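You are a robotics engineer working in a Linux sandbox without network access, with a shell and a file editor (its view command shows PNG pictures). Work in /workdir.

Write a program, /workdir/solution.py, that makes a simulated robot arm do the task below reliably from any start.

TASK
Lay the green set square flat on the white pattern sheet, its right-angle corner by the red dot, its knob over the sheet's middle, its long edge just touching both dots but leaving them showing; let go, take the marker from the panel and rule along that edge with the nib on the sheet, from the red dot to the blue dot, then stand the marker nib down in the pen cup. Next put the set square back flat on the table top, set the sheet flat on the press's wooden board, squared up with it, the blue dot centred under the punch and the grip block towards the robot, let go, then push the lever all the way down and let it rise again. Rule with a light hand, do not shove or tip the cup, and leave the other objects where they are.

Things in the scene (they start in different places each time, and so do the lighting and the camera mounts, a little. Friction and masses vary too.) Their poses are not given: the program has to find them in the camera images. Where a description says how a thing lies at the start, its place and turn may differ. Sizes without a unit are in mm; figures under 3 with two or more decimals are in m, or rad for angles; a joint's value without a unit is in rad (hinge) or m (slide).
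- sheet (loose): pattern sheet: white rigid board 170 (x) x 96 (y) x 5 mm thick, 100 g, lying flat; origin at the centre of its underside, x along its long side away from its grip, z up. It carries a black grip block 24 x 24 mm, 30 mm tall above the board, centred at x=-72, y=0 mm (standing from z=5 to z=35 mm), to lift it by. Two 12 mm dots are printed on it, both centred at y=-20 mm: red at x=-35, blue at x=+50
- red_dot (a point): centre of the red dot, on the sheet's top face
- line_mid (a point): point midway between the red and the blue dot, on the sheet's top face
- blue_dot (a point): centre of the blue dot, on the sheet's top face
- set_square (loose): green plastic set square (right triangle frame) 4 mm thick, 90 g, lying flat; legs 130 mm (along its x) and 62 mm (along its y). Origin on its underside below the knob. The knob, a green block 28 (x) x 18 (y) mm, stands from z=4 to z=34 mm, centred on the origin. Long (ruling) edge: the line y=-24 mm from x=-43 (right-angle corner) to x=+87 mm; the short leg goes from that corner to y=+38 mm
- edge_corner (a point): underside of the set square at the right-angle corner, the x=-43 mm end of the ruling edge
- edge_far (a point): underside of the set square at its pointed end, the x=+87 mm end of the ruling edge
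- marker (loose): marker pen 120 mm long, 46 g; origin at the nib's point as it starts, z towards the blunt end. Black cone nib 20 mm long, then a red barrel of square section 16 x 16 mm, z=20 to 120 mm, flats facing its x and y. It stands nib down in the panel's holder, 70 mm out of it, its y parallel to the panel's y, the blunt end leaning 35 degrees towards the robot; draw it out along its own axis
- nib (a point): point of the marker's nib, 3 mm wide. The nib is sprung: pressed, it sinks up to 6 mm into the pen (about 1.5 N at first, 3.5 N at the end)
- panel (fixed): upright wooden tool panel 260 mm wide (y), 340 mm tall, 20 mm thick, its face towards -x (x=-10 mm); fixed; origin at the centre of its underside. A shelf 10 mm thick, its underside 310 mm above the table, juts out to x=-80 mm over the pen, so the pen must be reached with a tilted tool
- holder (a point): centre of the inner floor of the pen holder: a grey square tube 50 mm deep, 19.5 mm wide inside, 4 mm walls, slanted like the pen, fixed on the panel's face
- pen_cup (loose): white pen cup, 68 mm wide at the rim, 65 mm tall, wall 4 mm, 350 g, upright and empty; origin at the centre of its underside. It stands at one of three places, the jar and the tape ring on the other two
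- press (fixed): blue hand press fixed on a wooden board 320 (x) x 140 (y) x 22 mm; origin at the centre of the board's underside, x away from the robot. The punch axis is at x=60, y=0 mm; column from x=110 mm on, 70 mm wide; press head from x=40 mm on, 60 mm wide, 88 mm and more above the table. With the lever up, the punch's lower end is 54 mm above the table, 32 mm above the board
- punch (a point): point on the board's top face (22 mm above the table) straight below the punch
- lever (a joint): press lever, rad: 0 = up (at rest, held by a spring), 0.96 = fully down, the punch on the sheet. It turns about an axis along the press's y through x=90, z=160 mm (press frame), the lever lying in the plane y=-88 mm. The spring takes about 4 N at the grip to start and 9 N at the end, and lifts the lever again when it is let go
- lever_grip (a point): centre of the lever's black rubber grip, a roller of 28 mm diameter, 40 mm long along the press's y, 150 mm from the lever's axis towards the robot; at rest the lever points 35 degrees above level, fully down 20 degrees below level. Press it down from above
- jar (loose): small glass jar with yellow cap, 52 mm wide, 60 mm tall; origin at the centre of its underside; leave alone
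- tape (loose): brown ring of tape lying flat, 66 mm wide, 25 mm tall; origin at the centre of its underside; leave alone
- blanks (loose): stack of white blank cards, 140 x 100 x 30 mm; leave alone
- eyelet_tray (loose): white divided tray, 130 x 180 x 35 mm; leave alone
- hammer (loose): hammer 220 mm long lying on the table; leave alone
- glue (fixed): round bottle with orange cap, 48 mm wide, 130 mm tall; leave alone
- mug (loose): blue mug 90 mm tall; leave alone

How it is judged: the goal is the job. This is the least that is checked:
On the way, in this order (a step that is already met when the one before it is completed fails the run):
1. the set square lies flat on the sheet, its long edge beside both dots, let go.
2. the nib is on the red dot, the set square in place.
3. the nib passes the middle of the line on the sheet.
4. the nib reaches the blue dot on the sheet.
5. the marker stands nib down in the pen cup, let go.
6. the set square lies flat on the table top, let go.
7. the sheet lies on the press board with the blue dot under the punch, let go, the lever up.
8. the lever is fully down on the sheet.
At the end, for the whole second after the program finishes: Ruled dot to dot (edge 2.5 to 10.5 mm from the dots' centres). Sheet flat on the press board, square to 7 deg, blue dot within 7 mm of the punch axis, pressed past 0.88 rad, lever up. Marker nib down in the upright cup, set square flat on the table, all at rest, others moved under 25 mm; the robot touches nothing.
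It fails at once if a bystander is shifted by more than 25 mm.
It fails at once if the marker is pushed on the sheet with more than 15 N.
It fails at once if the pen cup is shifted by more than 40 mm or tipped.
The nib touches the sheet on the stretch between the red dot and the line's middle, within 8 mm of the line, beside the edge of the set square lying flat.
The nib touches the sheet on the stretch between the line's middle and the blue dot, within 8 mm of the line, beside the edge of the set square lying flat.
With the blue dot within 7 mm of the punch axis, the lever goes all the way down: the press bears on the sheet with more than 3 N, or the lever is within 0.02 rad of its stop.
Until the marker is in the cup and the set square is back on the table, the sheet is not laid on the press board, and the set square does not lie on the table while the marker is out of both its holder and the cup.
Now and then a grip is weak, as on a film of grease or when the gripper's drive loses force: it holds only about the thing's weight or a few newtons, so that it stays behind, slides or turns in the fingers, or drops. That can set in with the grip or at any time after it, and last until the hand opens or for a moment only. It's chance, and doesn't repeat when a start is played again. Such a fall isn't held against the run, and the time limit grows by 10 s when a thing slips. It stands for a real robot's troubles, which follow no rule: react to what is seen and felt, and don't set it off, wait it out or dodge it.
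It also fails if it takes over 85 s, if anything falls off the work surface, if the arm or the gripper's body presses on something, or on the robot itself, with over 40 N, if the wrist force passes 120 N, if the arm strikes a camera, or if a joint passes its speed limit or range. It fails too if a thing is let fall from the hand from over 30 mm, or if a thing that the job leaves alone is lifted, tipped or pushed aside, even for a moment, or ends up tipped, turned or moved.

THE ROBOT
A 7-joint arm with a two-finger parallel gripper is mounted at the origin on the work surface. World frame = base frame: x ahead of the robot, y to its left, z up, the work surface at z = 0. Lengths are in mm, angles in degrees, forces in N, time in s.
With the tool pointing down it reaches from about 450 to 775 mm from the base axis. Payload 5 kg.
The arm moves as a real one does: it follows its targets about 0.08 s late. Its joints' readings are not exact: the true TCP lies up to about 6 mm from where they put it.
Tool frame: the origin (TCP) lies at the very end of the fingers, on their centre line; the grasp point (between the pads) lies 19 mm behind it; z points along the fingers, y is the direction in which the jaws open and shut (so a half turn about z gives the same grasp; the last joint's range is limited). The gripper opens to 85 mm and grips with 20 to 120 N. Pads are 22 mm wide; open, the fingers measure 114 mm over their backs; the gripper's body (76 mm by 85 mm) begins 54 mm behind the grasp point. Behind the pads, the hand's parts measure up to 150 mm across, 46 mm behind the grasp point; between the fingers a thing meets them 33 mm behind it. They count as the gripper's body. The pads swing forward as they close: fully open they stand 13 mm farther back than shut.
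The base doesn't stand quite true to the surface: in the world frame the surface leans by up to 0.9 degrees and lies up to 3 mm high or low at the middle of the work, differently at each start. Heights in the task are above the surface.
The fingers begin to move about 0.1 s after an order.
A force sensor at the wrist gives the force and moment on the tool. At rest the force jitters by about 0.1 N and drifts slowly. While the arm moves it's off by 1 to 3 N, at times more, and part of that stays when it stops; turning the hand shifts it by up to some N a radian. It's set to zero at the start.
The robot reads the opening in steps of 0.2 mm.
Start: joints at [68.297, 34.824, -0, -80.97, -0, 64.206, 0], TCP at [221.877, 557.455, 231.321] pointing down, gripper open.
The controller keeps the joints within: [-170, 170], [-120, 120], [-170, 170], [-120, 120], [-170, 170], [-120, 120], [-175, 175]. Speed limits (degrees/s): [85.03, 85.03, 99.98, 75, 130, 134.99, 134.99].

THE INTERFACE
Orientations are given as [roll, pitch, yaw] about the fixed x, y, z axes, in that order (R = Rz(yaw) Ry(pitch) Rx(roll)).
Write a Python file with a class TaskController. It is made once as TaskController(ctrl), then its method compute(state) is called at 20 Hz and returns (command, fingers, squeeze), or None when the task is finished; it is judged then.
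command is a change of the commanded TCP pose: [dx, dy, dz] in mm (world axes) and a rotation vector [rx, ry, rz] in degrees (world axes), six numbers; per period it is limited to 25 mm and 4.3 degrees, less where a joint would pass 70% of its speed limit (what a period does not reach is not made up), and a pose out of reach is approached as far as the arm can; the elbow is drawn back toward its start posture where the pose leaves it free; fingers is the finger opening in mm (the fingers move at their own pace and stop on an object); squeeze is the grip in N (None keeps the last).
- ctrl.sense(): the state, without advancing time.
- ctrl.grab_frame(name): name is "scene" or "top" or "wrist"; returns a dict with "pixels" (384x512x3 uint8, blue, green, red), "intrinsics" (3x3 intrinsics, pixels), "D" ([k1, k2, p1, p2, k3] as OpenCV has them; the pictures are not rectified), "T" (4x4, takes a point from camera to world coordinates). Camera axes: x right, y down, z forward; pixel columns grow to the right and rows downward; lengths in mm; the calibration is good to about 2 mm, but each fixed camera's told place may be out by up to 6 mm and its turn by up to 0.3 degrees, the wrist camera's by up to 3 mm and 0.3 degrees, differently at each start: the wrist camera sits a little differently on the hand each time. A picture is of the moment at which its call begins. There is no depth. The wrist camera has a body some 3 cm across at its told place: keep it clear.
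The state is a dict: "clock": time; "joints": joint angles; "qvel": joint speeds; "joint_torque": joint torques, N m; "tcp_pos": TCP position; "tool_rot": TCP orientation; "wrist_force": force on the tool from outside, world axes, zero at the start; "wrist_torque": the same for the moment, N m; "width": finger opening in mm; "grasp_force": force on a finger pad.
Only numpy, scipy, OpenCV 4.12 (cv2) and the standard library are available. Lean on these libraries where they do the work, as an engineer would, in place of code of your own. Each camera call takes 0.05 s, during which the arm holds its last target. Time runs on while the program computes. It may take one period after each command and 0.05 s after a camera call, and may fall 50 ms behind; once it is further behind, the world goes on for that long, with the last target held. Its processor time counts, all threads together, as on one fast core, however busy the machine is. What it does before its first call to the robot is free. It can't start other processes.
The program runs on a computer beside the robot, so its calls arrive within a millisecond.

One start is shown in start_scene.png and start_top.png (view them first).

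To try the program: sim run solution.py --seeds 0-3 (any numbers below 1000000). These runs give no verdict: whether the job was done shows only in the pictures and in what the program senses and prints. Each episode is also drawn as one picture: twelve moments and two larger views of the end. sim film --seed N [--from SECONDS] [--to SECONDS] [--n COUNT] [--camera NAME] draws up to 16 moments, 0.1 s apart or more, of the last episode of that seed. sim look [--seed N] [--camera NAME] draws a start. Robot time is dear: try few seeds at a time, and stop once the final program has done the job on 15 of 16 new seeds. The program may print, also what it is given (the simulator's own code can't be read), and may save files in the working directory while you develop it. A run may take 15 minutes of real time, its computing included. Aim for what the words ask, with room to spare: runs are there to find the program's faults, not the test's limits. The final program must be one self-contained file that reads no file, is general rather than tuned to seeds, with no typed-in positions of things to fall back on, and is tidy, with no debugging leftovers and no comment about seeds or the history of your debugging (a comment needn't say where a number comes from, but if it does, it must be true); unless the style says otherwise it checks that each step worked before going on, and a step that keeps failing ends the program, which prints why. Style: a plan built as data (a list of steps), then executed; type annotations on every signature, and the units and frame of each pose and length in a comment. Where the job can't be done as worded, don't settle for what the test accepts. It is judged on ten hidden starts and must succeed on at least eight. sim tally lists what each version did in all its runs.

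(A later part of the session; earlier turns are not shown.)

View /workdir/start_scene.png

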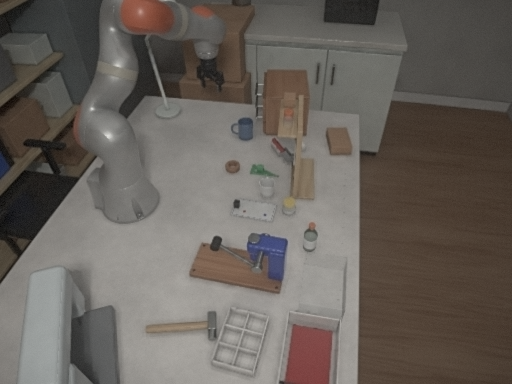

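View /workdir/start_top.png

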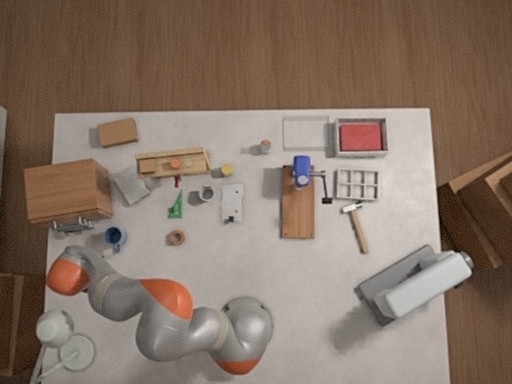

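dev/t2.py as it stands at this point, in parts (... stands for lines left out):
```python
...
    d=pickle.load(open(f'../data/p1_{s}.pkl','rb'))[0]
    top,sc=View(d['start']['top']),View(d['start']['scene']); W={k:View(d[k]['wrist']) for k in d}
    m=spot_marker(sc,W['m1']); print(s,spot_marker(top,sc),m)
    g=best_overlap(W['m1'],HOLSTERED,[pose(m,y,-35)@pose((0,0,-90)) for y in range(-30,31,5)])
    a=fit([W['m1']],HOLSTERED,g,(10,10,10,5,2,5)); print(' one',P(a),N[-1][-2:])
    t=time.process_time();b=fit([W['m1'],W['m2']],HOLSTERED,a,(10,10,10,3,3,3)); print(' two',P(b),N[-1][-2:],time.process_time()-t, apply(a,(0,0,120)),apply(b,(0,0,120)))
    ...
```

```bash
cd /workdir/dev; python3 - <<'E'
from ed import *
p='part1.py'
sub(p,'def lean_of(','''def pitch_of(frame: Pose) -> float:
    """How far a frame's x axis dips below its parent's x, y plane, degrees."""
    return float(-np.degrees(np.arcsin(np.clip(frame[2, 0], -1, 1))))


def lean_of(''')
sub(p,"357, 12, 0.38)","357, 12, 0.27)")
sub(p,'''    covers: list[Array]   # parts in other colours that may hide some of the outline
''','''    covers: list[Array]   # parts in other colours that may hide or blur some of the outline
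''')
sub(p,"MARKER = Shape(RED, [prism(BARREL, 29, 119.5)], [])   # a pale collar lies between the red and the nib",
'''MARKER = Shape(RED, [prism(BARREL, 31, 119.5)], [])   # a pale collar lies between the red and the nib
# In the fingers the barrel's side is seen so aslant that it only mirrors its surroundings.
HELD_BARREL = [(x, side * y) for x, y in ((7.9, 6.4), (6.4, 7.9), (-7, 5)) for side in (-1, 1)]
HELD_MARKER = Shape(FAINT_RED, [prism(HELD_BARREL, 31, 119.5)],
                    [block((-7, 11), (side * 8.5, side * 15), (84, 119)) for side in (-1, 1)])''')
fn(p,'best_overlap','''
def best_overlap(views: Sequence[View], shape: Shape, poses: Sequence[Pose], favour: float = 0) -> Pose:
    """The one of some world poses at which a shape best covers the pixels of its colour.

    favour: a head start for the first pose, as a share of the pixels that it covers.
    """
    scores = np.zeros(len(poses))
    for view in views:
        worth = np.where(view.mask(shape.colour), 1, np.where(view.grey > 50, -1, -0.3)).astype(np.float32)
        for index, at in enumerate(poses):
            canvas = paint(view, shape.parts, at)
            scores[index] += (cv2.mean(worth, canvas)[0] + favour * (index == 0)) * cv2.countNonZero(canvas)
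    return poses[int(scores.argmax())]
''')
sub(p,"best_overlap(view, SQUARE, turns)","best_overlap([view], SQUARE, turns)")
fn(p,'adjust','''
def adjust(guess: Pose, slack: Slack, misfit: Callable[[Pose], Array]) -> Pose:
    """The pose near a guess with the least misfit (pixels)."""
    def moved(x: Array) -> Pose:
        change = np.eye(4)
        change[:3, :3] = cv2.Rodrigues(np.radians(x[3:] * slack.turn))[0]
        change[:3, 3] = x[:3] * slack.shift + slack.pivot - change[:3, :3] @ slack.pivot
        return guess @ change

    return moved(least_squares(lambda x: np.r_[misfit(moved(x)), x], np.zeros(6), method="lm",
                               ftol=1e-4, max_nfev=100).x)
''')
sub(p,"class View:",'''class Slack(NamedTuple):
    """How far the guess of a pose may be out, in the thing's own frame."""
    shift: tuple[float, float, float]               # along x, y, z, mm
    turn: tuple[float, float, float]                # about x, y, z, degrees
    pivot: tuple[float, float, float] = (0, 0, 0)   # of the turn, mm


ROUGH = Slack((15, 15, 6), (0.5, 0.5, 7))
KNOWN = Slack((4, 4, 3), (0.5, 0.5, 2))


class View:''')
s=open(p).read().replace("slack: Sequence[float]","slack: Slack").replace("rough, (15, 15, 4, 0.5, 0.5, 10))","rough, ROUGH)").replace("rough, (20, 20, 1, 0.2, 0.2, 8))","rough, Slack((20, 20, 1), (0.2, 0.2, 8)))");open(p,'w').write(s)
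sub(p,'''each patch of a colour, largest first."""''','''each patch of a colour, the most striking first."""\n        tint = self.tint(colour)''')
sub(p,"sorted(found, key=len, reverse=True)","sorted(found, key=lambda blob: -tint[blob[:, 1], blob[:, 0]].sum())")
sub(p,'''def spot_marker(one: View, other: View) -> Array:
    """Middle (world, mm) of the red barrel, where two views agree on a red patch in the air."""
    best, best_size = None, 0.0
    for a, b in product(one.blobs(FAINT_RED), other.blobs(FAINT_RED)):''','''def spot_marker(one: View, other: View, lowest: float) -> Array:
    """Middle (world, mm) of the red barrel: where two views agree on a red patch above a height (mm)."""
    best, best_size = None, 0.0
    for a, b in product(one.blobs(FAINT_RED)[:25], other.blobs(FAINT_RED)[:25]):''')
sub(p,"and 90 < ends","and lowest < ends")
sub(p,'''marker: Array) -> Array:
    """Rough middle of the cup's rim (world, mm): a pale ring about a darker, colourless inside.

    It is sought from the press to the far side of the panel, whose middle the marker (mm) shows.''','''marker: Array) -> list[Array]:
    """Where the middle of the cup's rim may be (world, mm), the likeliest place first.

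    The rim is a pale ring about a darker, colourless inside.  It is sought from the press to the
    far side of the panel, whose middle the marker (world, mm) shows.''')
sub(p,"return max(rivals, key=lambda rival: rival[0])[1]",'''if not rivals:
        raise Fault("the pen cup is not in sight")
    return [place for _, place in sorted(rivals, key=lambda rival: -rival[0])]''')

p='part2.py'
sub(p,"(411.0, 810.0)  ","(411.0, 795.0)  ")
sub(p,"JOINT_RATES = 0.5 * np.array([85.0, 85.0, 75.0])   # joints 1, 2 and 4, degrees/s","JOINT_RATES = 0.52 * np.array([85, 85, 100, 75, 130, 135, 135])   # degrees/s")
fn(p,'arm_angles','''
def jacobian(joints: Array) -> Array:
    """TCP shift (mm) and turn (degrees), world axes, per degree of each joint at some angles (degrees)."""
    frame, point, axes, pivots = np.eye(3), np.zeros(3), [], []
    for angle, axis, link in zip(np.radians(joints), np.eye(3)[[2, 1, 2, 1, 2, 1, 2]] * np.c_[[1, 1, 1, -1, 1, 1, 1]],
                                 (SHOULDER[2], 0, UPPER_ARM, 0, FOREARM, 0, WRIST_BACK)):
        axes.append(frame @ axis)
        pivots.append(point)
        frame = frame @ cv2.Rodrigues(angle * axis)[0]
        point = point + link * frame[:, 2]
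    return np.c_[np.radians(np.cross(axes, point - np.array(pivots))), axes].T


def change_between(start: Hand, end: Hand) -> Array:
    """Shift (mm) and rotation vector (degrees), world axes, from one hand to another."""
    turn = Rotation.from_matrix(tool_axes(end) @ tool_axes(start).T).as_rotvec(degrees=True)
    return np.r_[end[:3] - start[:3], turn]
''')
fn(p,'trajectory','''
def trajectory(waypoints: Sequence[Hand], speed: float) -> Array:
    """One hand per period through waypoints at a speed (mm/s), eased at its ends and corners."""
    hands = np.array(waypoints)
    change = np.diff(hands, axis=0)
    spans = np.maximum(np.linalg.norm(change[:, :3], axis=1) / speed, np.linalg.norm(change[:, 3:], axis=1) / TURN_RATE)
    times = np.r_[0, np.cumsum(spans + 1e-9)]
    ticks = np.linspace(0, times[-1], int(np.ceil(times[-1] / PERIOD)) + 1)
    steady = np.stack([np.interp(ticks, times, column) for column in hands.T], -1)
    return uniform_filter1d(np.pad(steady, ((2, 2), (0, 0)), "edge"), 5, axis=0, mode="nearest")
''')
meth(p,'step','''
    def step(self, hand: Hand) -> Action:
        """One period's move to a hand."""
        command, self.target = change_between(self.target, hand), hand
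        yield command, self.opening, self.squeeze
        if self.grip_width is not None and self.state["width"] < self.grip_width - 5:
            self.grip_width = None
            raise Fault("it slipped out of the fingers")

    def pace(self, start: Hand, end: Hand) -> float:
        """The share of the way between two hands that the joints can go in one period."""
        ahead = np.asarray(self.state["joints"]) + 0.1 * np.asarray(self.state["qvel"])
        turns = np.linalg.lstsq(jacobian(ahead), change_between(start, end), rcond=None)[0]
        return 1 / np.clip((np.abs(turns) / JOINT_RATES).max() / PERIOD, 1, 12)
''')
meth(p,'move','''
    def move(self, *waypoints: Hand, speed: float = 330, knock: float = KNOCK) -> Action:
        """Through waypoints at up to a speed (mm/s); backs off from what pushes back by a force (N)."""
        hands = trajectory([self.target, *waypoints], speed)
        before, passed, progress = self.force, [self.target], 0.0
        while progress < len(hands) - 1:
            progress += self.pace(hands[int(progress)], hands[int(progress) + 1])
            yield from self.step(np.array([np.interp(progress, range(len(hands)), column) for column in hands.T]))
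            if np.linalg.norm(self.force - before) > knock and np.linalg.norm(self.force) > knock:
                for earlier in passed[-3:-10:-1]:
                    yield from self.step(earlier)
                raise Fault("the hand ran into something")
            passed.append(self.target)
        yield from self.rest(2)
''')
meth(p,'make_up','''
    def make_up(self) -> Action:
        """In free air: go the rest of the way, should the robot have cut a command short."""
        if np.abs(self.hand - self.target).max() < 1:
            return
        yield from self.rest(3)
        note("makeup", self.hand - self.target, self.state["joints"])  #DEV
        goal, self.target = self.target, self.hand
        roll = Rotation.from_matrix(tool_axes(self.target) @ self.tool[:3, :3].T).as_rotvec(degrees=True)
        for _ in range(5):
            yield np.r_[0, 0, 0, roll / 5], self.opening, self.squeeze
        yield from self.move(goal, speed=150)
        if np.abs(self.hand - goal).max() > 3:
            self.target = self.hand
            raise Fault("the arm does not get there")
''')
meth(p,'feel_down','''
    def feel_down(self, depth: float, speed: float, force: float, periods: int = 1) -> Action:
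        """Down by up to a depth (mm) at a speed (mm/s) until a force (N) pushes back for some periods.

        Returns whether one did; the hand is then left where that was felt.
        """
        felt, floor = [self.force[2]] * periods, self.target[2] - depth
        while self.target[2] > floor:
            yield from self.step(raised(self.target, -speed * PERIOD))
            felt.append(self.force[2])
            push = np.array(felt[-periods:]) - np.median(felt[-periods - 14:-periods])
            if push.min() > force or push[-1] > force + 4:
                yield from self.step(raised(self.target, self.hand[2] - self.target[2]))
                return True
        return False
''')
E
cat > part3.py <<'E'

# ----------------------------------------------------------------------------------- the job

EDGE_GAP = 6.3                                   # from the dots' centres to the ruling edge, mm
NIB_GAP = 4.8                                    # from the nib's axis to the ruling edge, mm
NIB_SINK = 2.0                                   # how far the nib is pressed in once it is felt, mm
SQUARE_ON_SHEET = pose((0, 4 + EDGE_GAP, 5))     # sheet frame
SHEET_ON_PRESS = pose((10, 20, 22))              # press frame
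PANEL_BEHIND = 108.0                             # from the marker's blunt end to the panel's origin, mm
OPENING = 44.0                                   # of the fingers around a thing, mm
APPROACH = 55.0                                  # from a grasp back to where the hand looks first, mm


class Handle(NamedTuple):
    """How a thing is held; points are in mm in its own frame."""
    tcp: tuple[float, float, float]    # where the fingers end
    pads: tuple[float, float, float]   # middle of what the pads touch
    width: float                       # mm
    squeeze: float                     # N
    bulk: Array                        # balls [x, y, z, radius] that stand for the thing


HANDLES = {
    "set square": Handle((0, 0, 11), (0, 0, 22), 18, 60, np.array(
        [(x, -23, 2, 2) for x in np.linspace(-42, 86, 6)] + [(45, -4, 2, 2), (10, 18, 2, 2), (-42, 37, 2, 2), (-42, 7, 2, 2)])),
    "marker": Handle((0, 0, 88), (0, 0, 104), 16, 60, np.array([(0, 0, 3, 3), (0, 0, 28, 10), (0, 0, 55, 10)])),
    "sheet": Handle((GRIP_X, 0, 11), (GRIP_X, 0, 23), 24, 90, np.array(
        [(x, y, 2, 2) for x in np.linspace(-83, 83, 7) for y in np.linspace(-46, 46, 4)])),
}


def lever_grip(angle: float) -> Array:
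    """Centre of the lever's roller (mm, press frame) at an angle (degrees) down from rest."""
    slope = np.radians(35 - angle)
    return np.array([90 - 150 * np.cos(slope), -88, 160 + 150 * np.sin(slope)])


def level(at: Pose) -> Pose:
    """The pose with its lean taken out."""
    return pose(at[:3, 3], yaw_of(at))


def turned(at: Pose, pivot: Sequence[float], pitch: float, roll: float = 0) -> Pose:
    """The pose turned (degrees) about a pivot (mm, its own frame)."""
    return at @ pose(pivot, 0, pitch, roll) @ pose(np.negative(pivot))


def leaning_marker(marker: Pose) -> Obstacle:
    """What sticks out of the cup of a marker whose pose is roughly known."""
    return Obstacle(marker @ pose((0, 0, 85)), (20, 14, 38))


def needed(found: Optional[Pose], what: str) -> Pose:
    """The pose found for a thing that the job cannot do without."""
    if found is None:
        raise Fault(f"{what} is not seen where it should be")
    return found


class Job:
    """What is known of the scene, and the actions and checks that PLAN is made of."""

    def __init__(self, ctrl: Any, arm: Arm) -> None:
        self.ctrl, self.arm = ctrl, arm
        self.at: dict[str, Pose] = {}           # world poses, as last seen or set down
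        self.astray: set[str] = set()           # things that have to be looked for anew
        self.others: list[Obstacle] = []        # things to leave alone
        self.rims: list[Array] = []             # where the cup's rim is, then may be instead, mm
        self.first_views: list[View] = []       # top and scene, with the arm out of the way
        self.held: Optional[str] = None
        self.as_gripped: Pose = np.eye(4)       # the held thing when the fingers closed, tool frame
        self.in_hand: Pose = np.eye(4)          # the held thing as last seen, tool frame
        self.grip_sound = True
        self.marker_place = "holder"            # or "out" or "cup"
        self.nib_loads: list[float] = []        # at the red dot, on both halves, at the blue dot, N
        self.lever_miss = np.inf                # from where the lever stopped to its lowest, mm
        self.lever_push = 0.0                   # of the rising lever just short of its rest, N

    # ---- looking and getting about

    def look(self, camera: str = "wrist") -> View:
        return View(self.ctrl.grab_frame(camera))

    def obstacles(self, *but: str) -> list[Obstacle]:
        """Everything that stands in the hand's way, but for the groups named."""
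        panel, press, holder = self.at["panel"], self.at["press"], self.at["holder"]
        groups = {
            "low things": [Obstacle(pose(), (2000, 2000, 28))],
            "others": self.others,
            "panel": [Obstacle(panel, (10, 133, 340)),
                      Obstacle(panel @ pose((-40, 0, 315)), (40, 133, 5)),      # shelf
                      Obstacle(panel @ pose((-38, 30, 345)), (28, 100, 25))],   # what stands on it
            "press": [Obstacle(press @ pose((100, 0, 140)), (60, 35, 52)),
                      Obstacle(press @ pose((90, -60, 160)), (15, 42, 15)),     # the lever's shaft
                      Obstacle(press @ pose(lever_grip(0), pitch=35) @ pose((70, 0, 0)), (84, 20, 14))],
            "cup": [post(self.rims[0], 34, CUP_HEIGHT)],
            "holder": [Obstacle(holder @ pose((0, 0, 25)), (14, 14, 25))],
            "marker": {"holder": [Obstacle(holder @ pose((0, 0, 85)), (8, 8, 35))],
                       "cup": [leaning_marker(self.at["marker"])], "out": []}[self.marker_place],
        }
        return [obstacle for name, group in groups.items() if name not in but for obstacle in group]

    def balls(self) -> Array:
        """The hand and what it holds as balls, mm, tool frame."""
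        if self.held is None:
            return hand_balls(self.arm.opening)
        bulk = HANDLES[self.held].bulk
        return np.r_[hand_balls(OPENING), np.c_[apply(self.in_hand, bulk[:, :3]), bulk[:, 3]]]

    def travel(self, goal: Hand) -> Action:
        """To a goal in free air, clear of everything."""
        yield from self.arm.move(*route(self.arm.target, goal, self.balls(), self.obstacles()))
        yield from self.arm.make_up()

    def roomiest(self, hands: Sequence[Hand]) -> Hand:
        """The hand with most room around it; the earlier one where it makes little difference."""
        lack = crowding(np.array(hands), self.balls(), self.obstacles())
        return hands[int(np.argmin(lack + np.linspace(0, 30, len(hands))))]

    def approach_lack(self, hands: Array, obstacles: Sequence[Obstacle]) -> Array:
        """The room (mm^2) that each of some hands lacks at worst as it comes in along its fingers."""
        return np.max([crowding(backed(hands, distance), self.balls(), obstacles)
                       for distance in np.linspace(0, APPROACH, 4)], axis=0)

    def viewpoint(self, thing: Pose, spot: Sequence[float]) -> Hand:
        """A free hand near a spot (mm, frame of a thing that lies flat), looking down."""
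        point, yaw = apply(level(thing), spot), np.clip(yaw_of(thing), -60, 60)
        return self.roomiest([hand_at(point + (-back, 0, up), yaw, tilt) for back, up, tilt
                              in product((0, 25, -25, 50, 80, 120), (0, 30, 60), (0, -8, 10, -16, 20))])

    def two_views(self, point: Array, height: float) -> Action:
        """Wrist views of a world point (mm) from its left and right, the TCP a height (mm) above it."""
        views = []
        for side in (55, -15):
            yield from self.travel(self.viewpoint(pose(point), (-35, side, height)))
            views.append(self.look())
        return views

    def overlook(self, name: str) -> Action:
        """A wide wrist view of where a thing was last known to be."""
        yield from self.travel(self.viewpoint(pose((*self.at[name][:2, 3], 0)), (-50, 20, 190)))
        return self.look()

    # ---- holding

    def held_pose(self) -> Pose:
        return self.arm.tool @ self.in_hand

    def hand_for(self, goal: Pose, anchor: Sequence[float] = (0, 0, 0)) -> Hand:
        """The hand that brings the held thing to a goal, exactly so its anchor (mm, its frame)."""
        tool = goal @ np.linalg.inv(self.in_hand)
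        hand = hand_at((0, 0, 0), wrap(heading(tool[:, 1]) + 90), -pitch_of(tool))
        hand[:3] = apply(goal, anchor) - apply(tool_pose(hand) @ self.in_hand, anchor)
        return hand

    def grip(self, name: str) -> Action:
        """Close on a thing.  The pads square it up, so that it keeps only its turn about their normal."""
        handle = HANDLES[name]
        yield from self.arm.close(handle.width, handle.squeeze)
        loose = within(self.arm.tool, self.at[name])
        seated = pose(apply(loose, handle.pads) * (1, 0, 1), 0, heading(-loose[[2, 0], 2]), 180)
        self.as_gripped = self.in_hand = seated @ pose(np.negative(handle.pads))
        self.held, self.grip_sound = name, True

    def see_held(self) -> None:
        """Measure how the held thing sits; it may have slid along the fingers and turned between them."""
        view, pads, gripped = self.look(), HANDLES[self.held].pads, self.arm.tool @ self.as_gripped
        if self.held == "sheet":
            seen = fit_sheet(view, gripped, Slack((1.5, 3, 4), (0.2, 6, 1.5), pads))
        else:
            shape, turns = (HELD_MARKER, range(-60, 61, 4)) if self.held == "marker" else (SQUARE, range(-24, 25, 8))
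            slips = [turned(gripped @ pose((0, 0, slide)), pads, turn) for slide in range(-24, 21, 6) for turn in turns]
            guess = best_overlap([view], shape, [gripped] + slips, favour=0.12)
            seen = fit([view], shape, guess, Slack((0.7, 3, 3), (0.3, 4, 0.7), pads))
        self.in_hand = within(self.arm.tool, needed(seen, f"the held {self.held}"))

    def check_held(self) -> None:
        """The held thing sits as it was gripped, and the fingers still press."""
        self.see_held()
        pads, change = HANDLES[self.held].pads, within(self.as_gripped, self.in_hand)
        slide, turn = abs(apply(change, pads)[2] - pads[2]), abs(pitch_of(change))
        note("held", self.held, apply(change, pads) - pads, round(pitch_of(change), 1), self.in_hand[:3, 3])  #DEV
        if slide > 8 or turn > (12 if self.held == "marker" else 3.5):
            raise Fault(f"the {self.held} has slid {slide:.0f} mm and turned {turn:.0f} degrees in the fingers")
        if self.arm.state["grasp_force"] < 0.3 * self.arm.squeeze:
            raise Fault(f"the grip on the {self.held} has gone weak")

    def let_go(self) -> Action:
        if self.held is not None:
            self.at[self.held], self.held = self.held_pose(), None
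        yield from self.arm.open(OPENING)

    def set_down(self, hand: Hand) -> Action:
        """Lower the held thing until it bears on something near a hand, let go and draw back."""
        yield from self.arm.move(raised(hand, 4), speed=160)
        if not (yield from self.arm.feel_down(16, 8, 3)):
            raise Fault(f"nothing was felt under the {self.held}")
        note("touch", self.arm.target - hand)  #DEV
        yield from self.let_go()
        yield from self.arm.move(backed(hand, APPROACH))

    def block_grasps(self, name: str, at: Pose) -> tuple[Array, Array]:
        """Hands at a range of tilts on the knob or grip block, and the room (mm^2) that each lacks."""
        tilts = np.r_[-16:8, 8:37:2]
        lift = 7 * (lean_of(at) > 6)   # keeps the finger tips off a slanting thing, mm
        hands = np.array([hand_at(apply(at, np.add(HANDLES[name].tcp, (tilt / 7, 0, abs(tilt) / 6 + lift))),
                                  yaw_of(at), tilt - pitch_of(at)) for tilt in tilts])
        if abs(yaw_of(at)) > 135:
            hands[:, 3:] = np.c_[wrap(hands[:, 3] + 180), -hands[:, 4]]
        return hands, self.approach_lack(hands, self.obstacles("low things")) + np.abs(tilts)

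    def grip_block(self, name: str, goal: Optional[Pose]) -> Action:
        """Grip the knob or grip block, if possible at a tilt that suits a goal too; returns whether it does."""
        hands, lack = self.block_grasps(name, self.at[name])
        lack_there = 0 * lack if goal is None else self.block_grasps(name, goal)[1]
        suits = (lack + lack_there).min() < lack.min() + lack_there.min() + 100 and abs(yaw_of(self.at[name])) <= 135
        choice = int(np.argmin(lack + lack_there * suits))
        note("tilt", hands[choice], np.r_[lack[choice], lack_there[choice], lack.min(), (lack + lack_there).min()], suits)  #DEV
        yield from self.travel(backed(hands[choice], APPROACH))
        self.astray.add(name)
        view, guess = self.look(), self.at[name]
        seen = fit_sheet(view, guess, KNOWN) if name == "sheet" else fit([view], SQUARE, guess, KNOWN)
        self.at[name] = needed(seen, f"the {name}")
        grasp = self.block_grasps(name, self.at[name])[0][choice]
        yield from self.arm.move(backed(grasp, 35), grasp, speed=140, knock=12)
        yield from self.grip(name)
        self.astray.discard(name)
        return suits

    def recover(self) -> Action:
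        """After a fault: free the hand, unless it holds the marker, and get clear."""
        yield from self.arm.rest(4)
        self.grip_sound = False
        if self.held is not None and self.arm.grip_width is not None:
            if self.held == "marker" and self.marker_place == "out":
                yield from self.arm.move(raised(self.arm.target, max(0, 60 - self.held_pose()[2, 3])))
                return
            if self.held == "set square":
                self.in_hand = self.as_gripped
                yield from self.travel(raised(self.hand_for(self.free_place()), 50))
            if self.held != "marker":
                self.arm.squeeze = 20   # lets it turn flat as it lands
                yield from self.arm.feel_down(62, 18, 8)
        if self.held is not None:
            self.astray.add(self.held)
        yield from self.let_go()
        yield from self.arm.move(backed(self.arm.target, 40))

    # ---- survey

    def survey(self) -> Action:
        """Find everything from afar, then look closer at the marker, whose pose gives the panel's."""
        top, scene = self.first_views or (self.look("top"), self.look("scene"))
        barrel = spot_marker(top, scene, 90)
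        self.at = {"set square": spot_square(top), "sheet": spot_sheet(top), "press": spot_press(top)}
        self.rims = spot_cup(top, scene, self.at["press"], barrel)
        self.others = ([post(jar.mean(0), 30, 60) for jar in patches(top, YELLOW, 60)[:1]]
                       + [post(tape.mean(0), 35, 25) for tape in patches(top, WOOD, 25)
                          if np.abs(np.ptp(tape[:, :2], axis=0) - 66).max() < 16])
        note("others", [o.centre[:2, 3] for o in self.others])  #DEV
        self.first_views = [top, scene]

        yield from self.arm.move(hand_at(barrel + (-112, 0, 35), 5, 10))
        yield from self.arm.make_up()
        view = self.look()
        self.arm.opening = OPENING
        barrel = spot_marker(scene, view, 90)
        turns = [pose(point, yaw, -38) @ pose((0, 0, -90)) for yaw in range(-24, 25, 6) for point in grid(barrel, 6, 3)]
        marker = fit([view], HOLSTERED, best_overlap([view], HOLSTERED, turns), Slack((4, 4, 4), (3, 1, 3), (0, 0, 110)))
        self.at["marker"] = needed(marker, "the marker")
        self.place_panel()
        square = fit([view], SQUARE, self.at["set square"], ROUGH)
        self.at["home"] = self.at["set square"] = self.at["set square"] if square is None else square

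    def place_panel(self) -> None:
        """Derive the holder's and the panel's poses from the marker standing in them."""
        marker = self.at["holder"] = self.at["marker"]
        self.at["panel"] = pose((*apply(marker, (0, 0, 120))[:2], 0), yaw_of(marker)) @ pose((PANEL_BEHIND, 0, 0))

    # ---- the set square

    def find_square(self) -> Action:
        """Look for the set square, which may have come to lie aslant on something."""
        view = yield from self.overlook("set square")
        rough = spot_square(view if view.blobs(GREEN, 800) else self.look("scene"))
        views = yield from self.two_views(rough[:3, 3], 110)
        slants = [turned(pose((0, 0, up)) @ level(rough), (0, 0, 0), pitch, roll)
                  for up, pitch, roll in product((0, 10, 20, 35), range(-30, 31, 15), range(-30, 31, 15))]
        guess = best_overlap(views, SQUARE, [rough] + slants, favour=0.05)
        seen = needed(fit(views, SQUARE, guess, Slack((10, 10, 10), (10, 10, 10))), "the set square")
        self.at["set square"] = seen if lean_of(seen) > 3 else level(seen)

    def free_place(self) -> Pose:
        """A pose for the held set square on bare table near where it lay, with room for the hand."""
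        top, home = self.first_views[0], self.at["home"]
        places = [pose(point, yaw) for yaw in (yaw_of(home), 0) for point in grid(home[:3, 3], 140, 20)]
        if self.in_hand[0, 0] < 0:   # held end for end: a quarter turn lets it be gripped the right way
            places = [place @ pose(yaw=-90) for place in places]
        hands = np.array([self.hand_for(place) for place in places])
        obstacles = self.obstacles("low things") + [Obstacle(self.at["sheet"], (85, 70, 10))]
        upright = [crowding(raised(hands * (1, 1, 1, 1, 0.3), up), hand_balls(OPENING), obstacles) for up in (0, 30, 55)]
        lack = np.max([self.approach_lack(hands, obstacles), *upright], axis=0)
        covered = clutter(top, np.array([apply(place, HANDLES["set square"].bulk[:, :3]) for place in places]))
        cost = lack + 300 * covered.sum(1) + 0.4 * np.linalg.norm(hands[:, :2] - home[:2, 3], axis=1)
        note("place", hands[cost.argmin()], np.r_[lack[cost.argmin()], cost.min()])  #DEV
        return places[int(cost.argmin())]

    def lift_square(self, goal: Optional[Pose] = None) -> Action:
        """Take the set square from wherever it is; returns whether the grip suits a goal."""
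        if "set square" in self.astray:
            yield from self.find_square()
        suits = yield from self.grip_block("set square", goal)
        yield from self.arm.move(raised(self.arm.target, 8), backed(self.arm.target, APPROACH), speed=180)
        return suits

    def take_square(self) -> Action:
        """Take the set square for the sheet.  If the marker overhangs it, it is first moved out from under."""
        if self.marker_place == "out":
            yield from self.stand_marker_in_cup()
            self.check_marker_in_cup()
        if "sheet" in self.astray:
            yield from self.find_sheet()
        goal = level(self.at["sheet"]) @ SQUARE_ON_SHEET
        if not (yield from self.lift_square(goal)):
            yield from self.put_square_on_table()
            yield from self.lift_square(goal)

    def lay_square_on_sheet(self) -> Action:
        yield from self.travel(self.roomiest([
            self.hand_for(level(self.at["sheet"]) @ SQUARE_ON_SHEET @ pose((-back, 35, up)))
            for back, up in product((30, 15, 0), (55, 85))]))
        self.check_held()
        self.see_sheet(self.look(), ROUGH)
        hand = self.hand_for(level(self.at["sheet"]) @ SQUARE_ON_SHEET, (10, -24, 0))
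        yield from self.arm.move(raised(hand, self.arm.target[2] - hand[2] - 10))
        yield from self.set_down(hand)
        yield from self.travel(self.viewpoint(self.at["sheet"], (-25, -5, 85)))

    def check_square_on_line(self) -> None:
        view = self.look()
        self.astray.add("set square")
        self.at["sheet"] = sheet = needed(fit_sheet(view, self.at["sheet"], KNOWN), "one of the dots")
        guess = pose((*self.at["set square"][:2, 3], sheet[2, 3] + 5), yaw_of(self.at["set square"]))
        square = needed(fit([view], SQUARE, guess, Slack((4, 4, 0.5), (0.3, 0.3, 3))), "the set square")
        self.at["set square"] = square
        self.astray.discard("set square")
        gaps = -24 - apply(within(square, sheet), [RED_DOT, BLUE_DOT])[:, 1]
        note("gaps", gaps, within(sheet, square)[:3, 3])  #DEV
        if np.abs(gaps - EDGE_GAP).max() > 2 or abs(within(sheet, square)[0, 3]) > 6:
            raise Fault(f"the set square is off, its edge {gaps[0]:.1f} and {gaps[1]:.1f} mm from the dots' centres")

    def put_square_on_table(self) -> Action:
        place = self.free_place()
        yield from self.travel(backed(self.hand_for(place), APPROACH))
        self.check_held()
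        yield from self.set_down(self.hand_for(place))

    def check_square_on_table(self) -> None:
        self.astray.add("set square")
        seen = fit([self.look()], SQUARE, level(self.at["set square"]), Slack((4, 4, 2), (2, 2, 3)))
        square = needed(seen, "the set square")
        if lean_of(square) > 6 or square[2, 3] > self.at["home"][2, 3] + 10:
            raise Fault("the set square does not lie flat on the table")
        self.astray.discard("set square")

    # ---- the marker

    def marker_skew(self) -> float:
        """Angle between the held marker and the fingers, degrees."""
        return 180 - lean_of(self.in_hand)

    def find_marker(self) -> Action:
        """Look for the marker, which may be in the holder, in the cup or lying anywhere."""
        if self.marker_place == "cup":
            middle = self.rims[0] + (0, 0, 10)
        else:
            view = yield from self.overlook("marker")
            found = [patch for seen in (view, self.look("scene"), self.look("top")) for patch in patches(seen, FAINT_RED, 10)
                     if 35 < np.linalg.norm(np.ptp(patch, axis=0)) < 170]
            if not found:
                raise Fault("the marker is not in sight")
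            middle = found[0].mean(0)
        views = yield from self.two_views(middle, 85)
        middle = spot_marker(*views, -20)
        slants = [pose(middle, yaw, -lean) @ pose((0, 0, -75))
                  for yaw in range(-180, 180, 12) for lean in (12, 22, 32, 42, 55, 70, 80, 90)]
        seen = fit(views, MARKER, best_overlap(views, MARKER, slants), Slack((8, 8, 8), (8, 8, 4), (0, 0, 75)))
        marker = needed(seen, "the marker")
        nib, beyond = sum(read(view.grey, view.project(apply(marker, [(0, 0, 13), (0, 0, 137)]))) for view in views)
        if lean_of(marker) > 65 and beyond < nib:
            marker = turned(marker, (0, 0, 75), 180)
        self.at["marker"] = marker
        in_cup = np.linalg.norm(marker[:2, 3] - self.rims[0][:2]) < 40 and lean_of(marker) < 55
        self.marker_place = "cup" if in_cup else "out"

    def marker_grasps(self, marker: Pose) -> tuple[Array, Array]:
        """Hands on the barrel, and a cost (mm^2) for each: room lacking and skew to the marker."""
        lean, towards_nib = lean_of(marker), heading(-marker[:, 2])
        point = apply(marker, HANDLES["marker"].tcp)
        tilts = min(lean - 1, 48) - np.arange(0, 61, 4)
        hands = np.array([hand_at(point, wrap(towards_nib + 90 - 90 * way), way * tilt)
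                          for way in (1, -1) for tilt in tilts])
        skews = np.tile(lean - tilts, 2)
        blocks = [Obstacle(self.at[name] @ pose(HANDLES[name].pads), (12, 10, 12)) for name in ("set square", "sheet")]
        lack = self.approach_lack(hands, self.obstacles("low things", "marker") + blocks)
        twist = np.abs(hands[:, 3] - heading(point) / 2)
        return hands, lack + 0.15 * skews ** 2 + 0.5 * twist + 1e4 * (twist > 135)

    def pick_marker(self) -> Action:
        """Take the marker out of the holder or the cup, or up from where it lies."""
        if self.marker_place == "holder":
            self.at["marker"] = self.at["holder"]
        else:
            yield from self.find_marker()
        hands, cost = self.marker_grasps(self.at["marker"])
        choice = int(cost.argmin())
        note("mgrasp", self.marker_place, hands[choice], round(cost.min()))  #DEV
        before, views, place = backed(hands[choice], APPROACH + 5), [], self.marker_place
        if place == "holder":
            yield from self.travel(before + (*apply(pose(yaw=before[3]), (-5, -70, -25)), 0, 0))
            views.append(self.look())
        yield from self.travel(before)
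        views.append(self.look())
        shape, slack = (HOLSTERED, (6, 6, 6)) if place == "holder" else (MARKER, (3, 3, 3))
        seen = fit(views, shape, self.at["marker"], Slack(slack, (2, 1, 2), (0, 0, 104)))
        if seen is None:
            self.marker_place = "out"
        self.at["marker"] = marker = needed(seen, "the marker")
        hand = self.marker_grasps(marker)[0][choice]

        if place == "out":
            yield from self.arm.move(raised(hand, 14), speed=120, knock=12)
            yield from self.arm.feel_down(24, 10, 3)
            yield from self.arm.move(raised(self.arm.target, 4))
            yield from self.grip("marker")
            yield from self.arm.move(raised(self.arm.target, 55), speed=150)
            return
        yield from self.arm.move(backed(hand, 42), hand, speed=140, knock=12)
        yield from self.grip("marker")
        outwards = np.r_[marker[:3, 2], 0, 0]
        yield from self.arm.move(hand + 18 * outwards, speed=100, knock=12)
        try:
            self.check_held()
        except Fault:
            yield from self.arm.move(hand + 3 * outwards, speed=60, knock=12)
            raise
        yield from self.arm.move(hand + 40 * outwards, speed=130, knock=12)
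        self.marker_place = "out"
        yield from self.arm.move(hand + (72 if place == "holder" else 95) * outwards, speed=130)

    def take_marker(self) -> Action:
        """Get a grip on the marker that is fit for ruling; the cup holds it while a poor one is changed."""
        for _ in range(4):
            if self.held is None:
                yield from self.pick_marker()
            if self.grip_sound and self.marker_skew() < 30:
                return
            yield from self.stand_marker_in_cup()
            self.check_marker_in_cup()
        raise Fault("the marker cannot be gripped along its length")

    def nib_on(self, point: Array) -> Hand:
        """The hand with the nib on a point (mm, sheet frame), the marker as upright as the arm allows."""
        sheet, leans = level(self.at["sheet"]), np.arange(0, 36, 3)
        ends = [np.array([self.hand_for(sheet @ pose(dot, pitch=lean)) for lean in leans])
                for dot in (RED_DOT - (15, 0, 0), BLUE_DOT)]
        lack = sum(crowding(hands, self.balls(), self.obstacles("low things")) for hands in ends)
        return self.hand_for(sheet @ pose(point, pitch=leans[np.argmin(lack + 10 * leans)]))

    def bring_marker_to_sheet(self) -> Action:
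        """Hold the marker just short of the red dot, where the camera sees both dots past it."""
        hand = self.nib_on(RED_DOT + (-15, 0, 50))
        hand[:3] += tool_axes(hand)[:, 0] * min(self.in_hand[0, 3], 0)
        yield from self.travel(hand)

    def rule_line(self) -> Action:
        arm, square = self.arm, within(self.at["sheet"], self.at["set square"])
        line = apply(np.linalg.inv(square), [RED_DOT, BLUE_DOT])   # mm, set square frame
        line[:, 1] = -24 - NIB_GAP
        start, end = (self.nib_on(point) for point in apply(square, line))
        yield from arm.move(raised(start, 42), raised(start, 9), speed=120, knock=7)
        free = (yield from arm.rest(6))[2]
        if not (yield from arm.feel_down(20, 9, 0.9, periods=2)):
            raise Fault("the nib was not felt to meet the sheet")
        height = arm.target[2] - start[2] - NIB_SINK
        note("sink", round(height, 1))  #DEV
        yield from arm.move(raised(start, height))
        at_red = (yield from arm.rest(4))[2] - free
        self.look()  #DEV

        loads = []
        for hand in trajectory([start, end], 40):
            yield from arm.step(raised(hand, height))
            loads.append(arm.force[2] - free)
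            if loads[-1] > 5:   # the nib's spring is at its end
                height += 0.5
        pressed = (yield from arm.rest(6))[2]
        self.look()  #DEV
        yield from arm.move(raised(end, height + 10), speed=40)
        at_blue = pressed - (yield from arm.rest(4))[2]
        self.nib_loads = [at_red, *map(np.median, np.array_split(loads, 2)), at_blue]
        note("nib", np.array(self.nib_loads), round(max(loads), 1))  #DEV
        yield from arm.move(raised(end, 50))

    def check_line_ruled(self) -> None:
        """The nib bore on the sheet all the way and is still where it was in the hand."""
        nib = self.in_hand[:3, 3]
        self.see_held()
        note("nibshift", self.in_hand[:3, 3] - nib)  #DEV
        if min(self.nib_loads) < 0.5 or abs(self.in_hand[0, 3] - nib[0]) > 4:
            raise Fault("the nib did not stay on the line")

    def lay_marker_handy(self) -> Action:
        """Lay the marker on bare table so that the arm can grip it with less skew."""
        home, options = self.at["home"][:3, 3], []
        for point, yaw in product(grid((home + self.at["sheet"][:3, 3]) / 2 + (0, 0, 8), 200, 40), range(-120, 121, 30)):
            for way in (1, -1):
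                lying = pose(point, wrap(yaw + 90 - 90 * way), -90 * way) @ pose((0, 0, -88))
                if (lying @ np.linalg.inv(self.in_hand))[2, 2] < 0:
                    options.append((lying, self.hand_for(lying), hand_at(point, yaw, 44), hand_at(point, wrap(yaw + 180), -44)))
        places, hands, *regrips = (np.array(column) for column in zip(*options))
        obstacles = self.obstacles("low things") + [Obstacle(self.at["sheet"], (85, 48, 35))]

        def cost(trials: Array) -> Array:
            return self.approach_lack(trials, obstacles) + np.abs(trials[:, 3]) + 1e4 * (np.abs(trials[:, 3]) > 125)

        covered = clutter(self.first_views[0], np.array([apply(place, np.outer((0, 40, 80, 120), (0, 0, 1))) for place in places]))
        hand = hands[np.argmin(cost(hands) + np.minimum(*map(cost, regrips)) + 300 * covered.sum(1))]
        note("handy", hand)  #DEV
        yield from self.travel(raised(hand, APPROACH))
        yield from self.set_down(raised(hand, 4))

    def cup_pose(self) -> Pose:
        """The marker on the cup's floor, leaning so that it comes to rest out of the later grasps' way."""
        floor = self.rims[0] - (0, 0, CUP_HEIGHT - 4)
        options = [(yaw, lean) for yaw in range(-120, 121, 20) for lean in (-10, 10)]
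        places = [pose(floor, yaw, lean) for yaw, lean in options]
        hands = np.array([self.hand_for(place) for place in places])
        obstacles = self.obstacles("cup", "low things")
        lack = np.max([crowding(raised(hands, up), self.balls(), obstacles) for up in (0, 30, 60, 90)], axis=0)
        sheet = level(self.at["sheet"])
        later = np.array([hand_at(apply(sheet, (x, y, z)), yaw_of(sheet)) for x, y in ((0, 10), (GRIP_X, 0)) for z in (15, 45)])
        hindrance = [crowding(later, hand_balls(OPENING), [leaning_marker(pose(floor, yaw, 3 * lean))]).sum()
                     for yaw, lean in options]
        cost = lack + hindrance + np.abs(hands[:, 3:]).sum(1)
        note("cuppose", hands[cost.argmin()], round(lack[cost.argmin()]))  #DEV
        return places[int(cost.argmin())]

    def stand_marker_in_cup(self) -> Action:
        if self.held is None:
            yield from self.pick_marker()
        if not self.grip_sound:
            with suppress(Fault):   # if it cannot be made out, the last sight of it has to do
                self.see_held()
        if self.marker_skew() > 58:
            yield from self.lay_marker_handy()
            yield from self.pick_marker()
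        place = self.cup_pose()
        yield from self.travel(raised(self.hand_for(place), 88))
        with suppress(Fault):
            self.see_held()
        rims = grid(self.rims[0], 24, 1.5)
        scores = rim_score(self.look(), rims)
        note("rim", round(float(scores.max()), 2), rims[scores.argmax()] - self.rims[0])  #DEV
        if scores.max() > 0.3:
            self.rims = [rims[scores.argmax()]]
        elif self.marker_skew() < 25 and len(self.rims) > 1:
            self.rims.append(self.rims.pop(0))
            raise Fault("the pen cup is not seen where it should be")
        place = self.cup_pose()
        hand = self.hand_for(place)
        yield from self.travel(raised(hand, 84))
        yield from self.arm.move(raised(hand, 8), speed=140, knock=8)
        self.marker_place = "cup"
        yield from self.arm.feel_down(18, 16, 1.0, periods=2)
        note("touch", self.arm.target - hand)  #DEV
        yield from self.let_go()
        yield from self.arm.rest(3)
        yield from self.arm.move(backed(hand, 25), raised(hand, 80), speed=200)

    def check_marker_in_cup(self) -> None:
        """The barrel shows through the cup's mouth; the side on which it shows is the way it leans."""
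        view, rim = self.look(), self.rims[0]
        if self.marker_skew() > 25 and self.in_hand[0, 3] < 0:
            view = self.look("scene")
        for patch in patches(view, FAINT_RED, rim[2] + 10):
            if np.ptp(patch, axis=0).max() > 14 and np.linalg.norm((patch - rim)[:, :2], axis=1).min() < 26:
                floor = rim - (0, 0, CUP_HEIGHT - 4)
                self.at["marker"] = pose(floor, heading(patch.mean(0) - rim), 28)
                note("incup", patch.mean(0) - rim)  #DEV
                return
        self.marker_place = "out"
        raise Fault("the marker is not seen in the cup")

    # ---- the sheet and the press

    def see_sheet(self, view: View, slack: Slack) -> None:
        """Measure the lying sheet."""
        self.astray.add("sheet")
        self.at["sheet"] = needed(fit_sheet(view, level(self.at["sheet"]), slack), "the sheet")
        self.astray.discard("sheet")

    def find_sheet(self) -> Action:
        """Look for the sheet, which may have come to lie with one end on the board."""
        self.at["sheet"] = spot_sheet((yield from self.overlook("sheet")))
        yield from self.travel(self.viewpoint(self.at["sheet"], (-90, 0, 110)))
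        self.see_sheet(self.look(), Slack((15, 15, 20), (0.5, 2, 7)))

    def measure_press(self) -> Action:
        yield from self.travel(self.viewpoint(self.at["press"], (-125, 35, 115)))
        self.at["press"] = needed(fit([self.look()], BOARD, self.at["press"], ROUGH), "the press")

    def take_sheet(self) -> Action:
        """Lift the sheet to just above the board's level.

        If it lies so near the robot that the hand has to lean its camera towards the press's
        head, it is first laid on the near end of the board and gripped anew.
        """
        def lift() -> Action:
            yield from self.arm.move(raised(self.arm.target, max(goal[2, 3] - self.at["sheet"][2, 3], 0) + 12), speed=120)

        if "sheet" in self.astray:
            yield from self.find_sheet()
        goal = level(self.at["press"]) @ SHEET_ON_PRESS
        if not (yield from self.grip_block("sheet", goal)):
            yield from lift()
            self.check_held()
            yield from self.carry_sheet(goal @ pose((-25, 0, 0)))
            yield from self.grip_block("sheet", goal)
        yield from lift()

    def carry_sheet(self, goal: Pose) -> Action:
        """Bring the sheet over the board from the side, below the punch, and set it down at a goal."""
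        over = level(self.at["press"]) @ SHEET_ON_PRESS @ pose((-25, 0, 12))
        stops = [over @ pose((0, 115, 0)), over] if within(over, self.held_pose())[1, 3] > 140 else [over]
        for stop in stops:
            way = route(self.arm.target, self.hand_for(stop), self.balls(), self.obstacles("low things"), rise=False)
            yield from self.arm.move(*way, speed=160, knock=12)
            yield from self.arm.make_up()
            self.check_held()
        hand = self.hand_for(goal, BLUE_DOT)
        yield from self.arm.move(raised(hand, 10), speed=120, knock=12)
        yield from self.set_down(hand)

    def lay_sheet_on_press(self) -> Action:
        yield from self.carry_sheet(level(self.at["press"]) @ SHEET_ON_PRESS)
        yield from self.travel(self.viewpoint(self.at["press"], (-140, 35, 90)))

    def check_sheet_on_press(self) -> None:
        view = self.look()
        self.at["press"] = needed(fit([view], BOARD, self.at["press"], KNOWN), "the press")
        self.see_sheet(view, KNOWN)
        sheet = within(self.at["press"], self.at["sheet"])
        miss = np.linalg.norm((apply(sheet, BLUE_DOT) - apply(SHEET_ON_PRESS, BLUE_DOT))[:2])
        note("punch", apply(sheet, BLUE_DOT), round(yaw_of(sheet), 1))  #DEV
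        if miss > 3.5 or abs(yaw_of(sheet)) > 3:
            raise Fault(f"the blue dot lies {miss:.1f} mm off the punch, the sheet {yaw_of(sheet):.1f} degrees askew")

    def work_lever(self) -> Action:
        """Push the roller down its arc with the shut fingers until it stops, then follow it up."""
        def on_roller(angle: float) -> Hand:
            return hand_at(apply(press, lever_grip(angle) + (0, 0, 14)), yaw_of(press))

        arm, press = self.arm, level(self.at["press"])
        arm.opening = 4.0
        yield from self.travel(raised(on_roller(0), 25))
        self.look()  #DEV
        yield from arm.move(*map(on_roller, range(0, 53, 4)), speed=110)
        self.look()  #DEV
        stopped = yield from arm.feel_down(20, 8, 7)
        self.lever_miss = arm.target[2] - on_roller(55)[2] if stopped else np.inf
        force = yield from arm.rest(0 + 1)  #DEV
        yield from arm.rest(6)
        yield from arm.move(*map(on_roller, range(52, 3, -4)), speed=140)
        pushed = (yield from arm.rest(2))[2]
        yield from arm.move(on_roller(0), raised(on_roller(0), 35), speed=90)
        self.lever_push = pushed - (yield from arm.rest(4))[2]
        note("lever", round(self.lever_miss, 1), force, round(self.lever_push, 1))  #DEV
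        self.look()  #DEV

    def check_lever_worked(self) -> None:
        if abs(self.lever_miss) > 7:
            raise Fault("the lever was not felt to stop at the end of its travel")
        if self.lever_push < 1.5:
            raise Fault("the lever was not felt to rise again")


# ---------------------------------------------------------------------------------- the plan

class Step(NamedTuple):
    name: str
    action: Optional[Callable[[Job], Action]]   # raises Fault if it cannot be carried out
    check: Optional[Callable[[Job], None]]      # raises Fault if the result is not right
    resume: Optional[str] = None                # the step to go back to after a fault; else this one


PLAN = [
    Step("survey the table", Job.survey, None),
    Step("take the set square", Job.take_square, Job.check_held),
    Step("lay the set square on the sheet", Job.lay_square_on_sheet, Job.check_square_on_line, "take the set square"),
    Step("take the marker", Job.take_marker, Job.check_held),
    Step("bring the marker to the sheet", Job.bring_marker_to_sheet, Job.check_held, "take the marker"),
    Step("see that the set square is still in place", None, Job.check_square_on_line, "take the set square"),
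    Step("rule the line", Job.rule_line, Job.check_line_ruled, "take the marker"),
    Step("stand the marker in the cup", Job.stand_marker_in_cup, Job.check_marker_in_cup),
    Step("lift the set square off", Job.lift_square, Job.check_held),
    Step("put the set square back", Job.put_square_on_table, Job.check_square_on_table, "lift the set square off"),
    Step("measure the press", Job.measure_press, None),
    Step("take the sheet", Job.take_sheet, Job.check_held),
    Step("lay the sheet on the press", Job.lay_sheet_on_press, Job.check_sheet_on_press, "take the sheet"),
    Step("work the lever", Job.work_lever, Job.check_lever_worked),
]
MOST_FAULTS = 4   # of one step, before the program gives up


def execute(plan: Sequence[Step], job: Job) -> Action:
    """Carry out and check the steps in turn, going back after a fault."""
    names = [step.name for step in plan]
    faults = dict.fromkeys(names, 0)
    index = 0
    while index < len(plan):
        step = plan[index]
        note("step", step.name)  #DEV
        try:
            if step.action is not None:
                yield from step.action(job)
            if step.check is not None:
                step.check(job)
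            index += 1
        except Fault as fault:
            faults[step.name] += 1
            print(f"{job.arm.state['clock']:.1f} s, {step.name}: {fault}")
            note("FAULT", fault)  #DEV
            if faults[step.name] >= MOST_FAULTS:
                print(f"Giving up: '{step.name}' failed {MOST_FAULTS} times.")
                return
            for _ in range(2):   # the held thing may slip again on the way
                with suppress(Fault):
                    yield from job.recover()
                    break
            index = names.index(step.resume or step.name)
    print("Done.")


class TaskController:
    """Runs PLAN, one command per call."""

    def __init__(self, ctrl: Any) -> None:
        self.arm = Arm(ctrl.sense())
        self.job = Job(ctrl, self.arm)
        self.commands = execute(PLAN, self.job)

    def compute(self, state: dict[str, Any]) -> Optional[Command]:
        self.arm.state = state
        return next(self.commands, None)
E
python3 - <<'E'
from ed import *
sub('part1.py',"from itertools","from contextlib import suppress\nfrom itertools")
sub('part1.py',"def spot_square(",'''def clutter(top: View, points: Array) -> Array:
    """From 0 to 1, how much there is besides the set square on the table around world points (mm)."""
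    contrast = cv2.morphologyEx(cv2.blur(top.grey, (2, 2)), cv2.MORPH_GRADIENT, np.ones((3, 3))) / (top.grey + 10)
    marked = (contrast > 0.13) & (cv2.dilate(top.mask(GREEN), np.ones((7, 7))) == 0)
    return np.nan_to_num(read(cv2.blur(marked.astype(np.float32), (7, 7)), top.project(points)), nan=1)


def spot_square(''')
p='part2.py'
sub(p,'''    """The hand moved back along its fingers by a distance, mm."""
    return hand - (*(distance * tool_axes(hand)[:, 2]), 0, 0)''','''    """The hand, or each of many, moved back along its fingers by a distance, mm."""
    return np.concatenate([hand[..., :3] - distance * tool_axes(hand)[..., 2], hand[..., 3:]], -1)''')
sub(p,"obstacles: Sequence[Obstacle]) -> list[Hand]:","obstacles: Sequence[Obstacle], rise: bool = True) -> list[Hand]:")
sub(p,"straight, or raised and drawn towards the robot to keep clear.","straight, or drawn towards the robot and, if it may rise, raised to keep clear.")
sub(p,"for level in (0, high, high + 35, high + 70, high + 110)","for level in ((0, high, high + 35, high + 70, high + 110) if rise else (0,))")
E
./go.sh 2; python3 show.py 2 12 99
```

```text
seed 2: ran (59.63 s, 0.17 s of it while the program computed)
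  peaks (forces smoothed over 0.04 s; joint_speed as a share of its limit): {'wrist_N': 62.52, 'joint_speed': 0.59}
  printed:
    38.9 s, take the sheet: the held sheet is not seen where it should be
    45.0 s, take the sheet: the held sheet is not seen where it should be
    51.8 s, take the sheet: the held sheet is not seen where it should be
    58.3 s, take the sheet: the held sheet is not seen where it should be
    Giving up: 'take the sheet' failed 4 times.
seed 2 drawn, picture: /workdir/pics/film_49_2.png
0.00 step survey the table
0.00 fit SQUARE [465.5 325.8   0.5  -0.   -0.    8.6] 27 27
0.00 sheet [0.3 0.8]
0.00 fit BOARD [ 552.  -290.6    0.     0.    -0.     6.5] 52 57
0.00 cup [ 13.4 675.   30. ] [  7.6 460.  -80. ] [   9.2  750.  -140. ] [  3.9 625.  165. ] [  7.7 520.  135. ]
0.00 others [array([540. , 181.7]), array([344.5, 291.1])]
1.76 fit HOLSTERED [658.3 257.2 103.3   2.8 -38.  -11.7] 25 31
1.76 fit SQUARE [453.6 326.6   7.2  -0.1   0.    8.8] 96 99
1.76 step take the set square
1.76 tilt [453.6 326.7  18.2   8.8  -0. ] [0. 0. 0. 0.] True
2.66 fit SQUARE [453.1 326.3   6.7  -0.1   0.    8.8] 123 129
4.46 fit SQUARE [453.4 326.7  61.2   0.   -1.    8.6] 88 149
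4.46 held set square [-0.   0.4 -0.2] -1.1 [ 0.2 -0.4 11.4]
4.46 step lay the set square on the sheet
6.16 fit SQUARE [512.9 -30.2  60.5   0.   -0.2   4.1] 86 150
6.16 held set square [-0.   0.2  0.1] -1.3 [ 0.3 -0.2 11.1]
6.16 dots [537.8 -70.8   1.7  -0.    0.    3.1] [ 0. -0. -0.  0.]
7.61 touch [ 0.   0.   2.2  0.  -0. ]
8.86 dots [538.2 -71.5   2.   -0.    0.    3.4] [-0. -0.  0.  0.]
8.86 fit SQUARE [537.4 -61.2   7.3  -0.    0.    3.4] 129 131
8.86 gaps [6.3 6.3] [-0.2 10.3  5.3]
8.86 step take the marker
8.86 mgrasp holder [604.4 263.9 172.6  -7.1  37.1] 10
11.51 fit HOLSTERED [654.3 255.5 112.3   1.7 -36.9 -10.4] 62 68
13.21 fit HELD_MARKER [640.1 257.2 126.6  -0.  -35.4  -7.7] 31 40
13.21 held marker [-0.1 -0.1  2. ] 1.5 [-1.4  0.3 86. ]
14.31 fit HELD_MARKER [608.2 261.8 169.4  -0.  -35.5  -7.5] 35 39
14.31 held marker [-0.2 -0.1  1.7] 1.4 [-1.4  0.  86.3]
14.31 step bring the marker to the sheet
16.26 fit HELD_MARKER [488.4 -94.1  57.6   0.2  -0.    3.2] 34 39
16.26 held marker [ 0.  -0.   2.3] 1.4 [-1.2 -0.3 85.7]
16.26 step see that the set square is still in place
16.26 dots [538.1 -71.7   1.8  -0.    0.    3.5] [-0.  0.  0. -0.]
16.26 fit SQUARE [537.2 -61.3   6.9  -0.1  -0.    3.4] 118 121
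16.26 gaps [6.5 6.4] [-0.3 10.4  5.2]
16.26 step rule the line
18.66 sink -3.2
22.81 nib [2.4 2.3 2.6 2.9] 3.2
23.26 fit HELD_MARKER [592.2 -87.3  55.5  -0.   -1.6   3.6] 36 40
23.26 nibshift [2.7 0.4 1.2]
23.26 step stand the marker in the cup
23.26 cuppose [660.1  30.1  89.6  -0.    8.9] 0
24.06 fit HELD_MARKER [672.1  29.5  92.2  -0.1  -8.5   0. ] 22 39
24.06 rim 0.61 [-9.  3.  0.]
24.06 cuppose [651.6  33.7  88.9   0.1  10.4] 0
25.81 touch [ 0.   0.   2.7  0.  -0. ]
26.96 incup [-24.5  -1.9  10. ]
26.96 step lift the set square off
26.96 tilt [537.2 -61.3  17.9   3.4   0. ] [0. 0. 0. 0.] True
27.96 fit SQUARE [537.5 -61.1   7.8   0.   -0.2   3.3] 126 131
29.76 fit SQUARE [537.7 -60.9  62.8   0.   -1.    3.3] 88 149
29.76 held set square [0.  0.2 0.3] -0.8 [ 0.2 -0.2 10.9]
29.76 step put the set square back
29.76 place [453.5 346.4  18.1   8.9  -0.8] [0.  7.9]
31.77 fit SQUARE [453.7 346.6  61.6  -0.    0.4   8.7] 89 151
31.77 held set square [-0.1  0.3 -0.3] -0.4 [-0.  -0.3 11.5]
33.12 touch [-0.  -0.  -0.3  0.   0. ]
33.92 fit SQUARE [453.4 346.5   6.5   0.6  -0.2   9. ] 126 130
33.92 step measure the press
36.17 fit BOARD [ 544.4 -290.8   -0.8    0.1   -0.2    6.4] 87 90
36.17 step take the sheet
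36.17 tilt [466.6 -76.1  13.1   3.5   2. ] [2.  2.9 0.  4.9] True
37.17 dots [538.4 -71.6   2.   -0.    0.    3.2] [ 0. -0. -0.  0.]
38.92 nodots
38.92 FAULT the held sheet is not seen where it should be
41.33 step take the sheet
42.08 sheet [0.3 0.8]
42.73 dots [537.6 -71.9   2.2  -0.   -0.    3.1] [-0. -0.  0.  0.]
42.73 tilt [466.  -75.8  13.5   3.1   2. ] [2.  2.9 0.  4.9] True
43.23 dots [537.7 -71.8   2.    0.   -0.    3.1] [ 0.  0. -0. -0.]
44.98 nodots
44.98 FAULT the held sheet is not seen where it should be
48.17 step take the sheet
48.92 sheet [0.3 0.8]
49.58 dots [537.2 -71.8   1.8  -0.   -0.    2.9] [-0. -0.  0.  0.]
49.58 tilt [465.6 -75.5  13.1   2.9   2. ] [2.  2.9 0.  4.9] True
50.08 dots [537.3 -71.8   2.   -0.   -0.    3. ] [-0. -0.  0.  0.]
51.83 nodots
51.83 FAULT the held sheet is not seen where it should be
54.62 step take the sheet
55.38 sheet [0.2 0.8]
56.02 dots [537.2 -71.7   2.1  -0.   -0.    2.8] [-0. -0.  0.  0.]
56.02 tilt [465.5 -75.2  13.4   2.8   2. ] [2.  2.9 0.  4.9] True
56.52 dots [537.3 -71.7   2.   -0.   -0.    2.8] [ 0.  0. -0. -0.]
58.27 nodots
58.27 FAULT the held sheet is not seen where it should be
Traceback (most recent call last):
  File "/workdir/dev/grips.py", line 2, in <module>
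    L=pickle.load(open(f'/workdir/data/run_{sys.argv[1]}.pkl','rb'))
ModuleNotFoundError: No module named 'program'
Traceback (most recent call last):
  File "/workdir/dev/show.py", line 4, in <module>
    L=pickle.load(open(f'/workdir/data/run_{sys.argv[1]}.pkl','rb')); a,b=(map(float,sys.argv[2:4]) if len(sys.argv)>2 else (0.3,999))
ModuleNotFoundError: No module named 'program'
```

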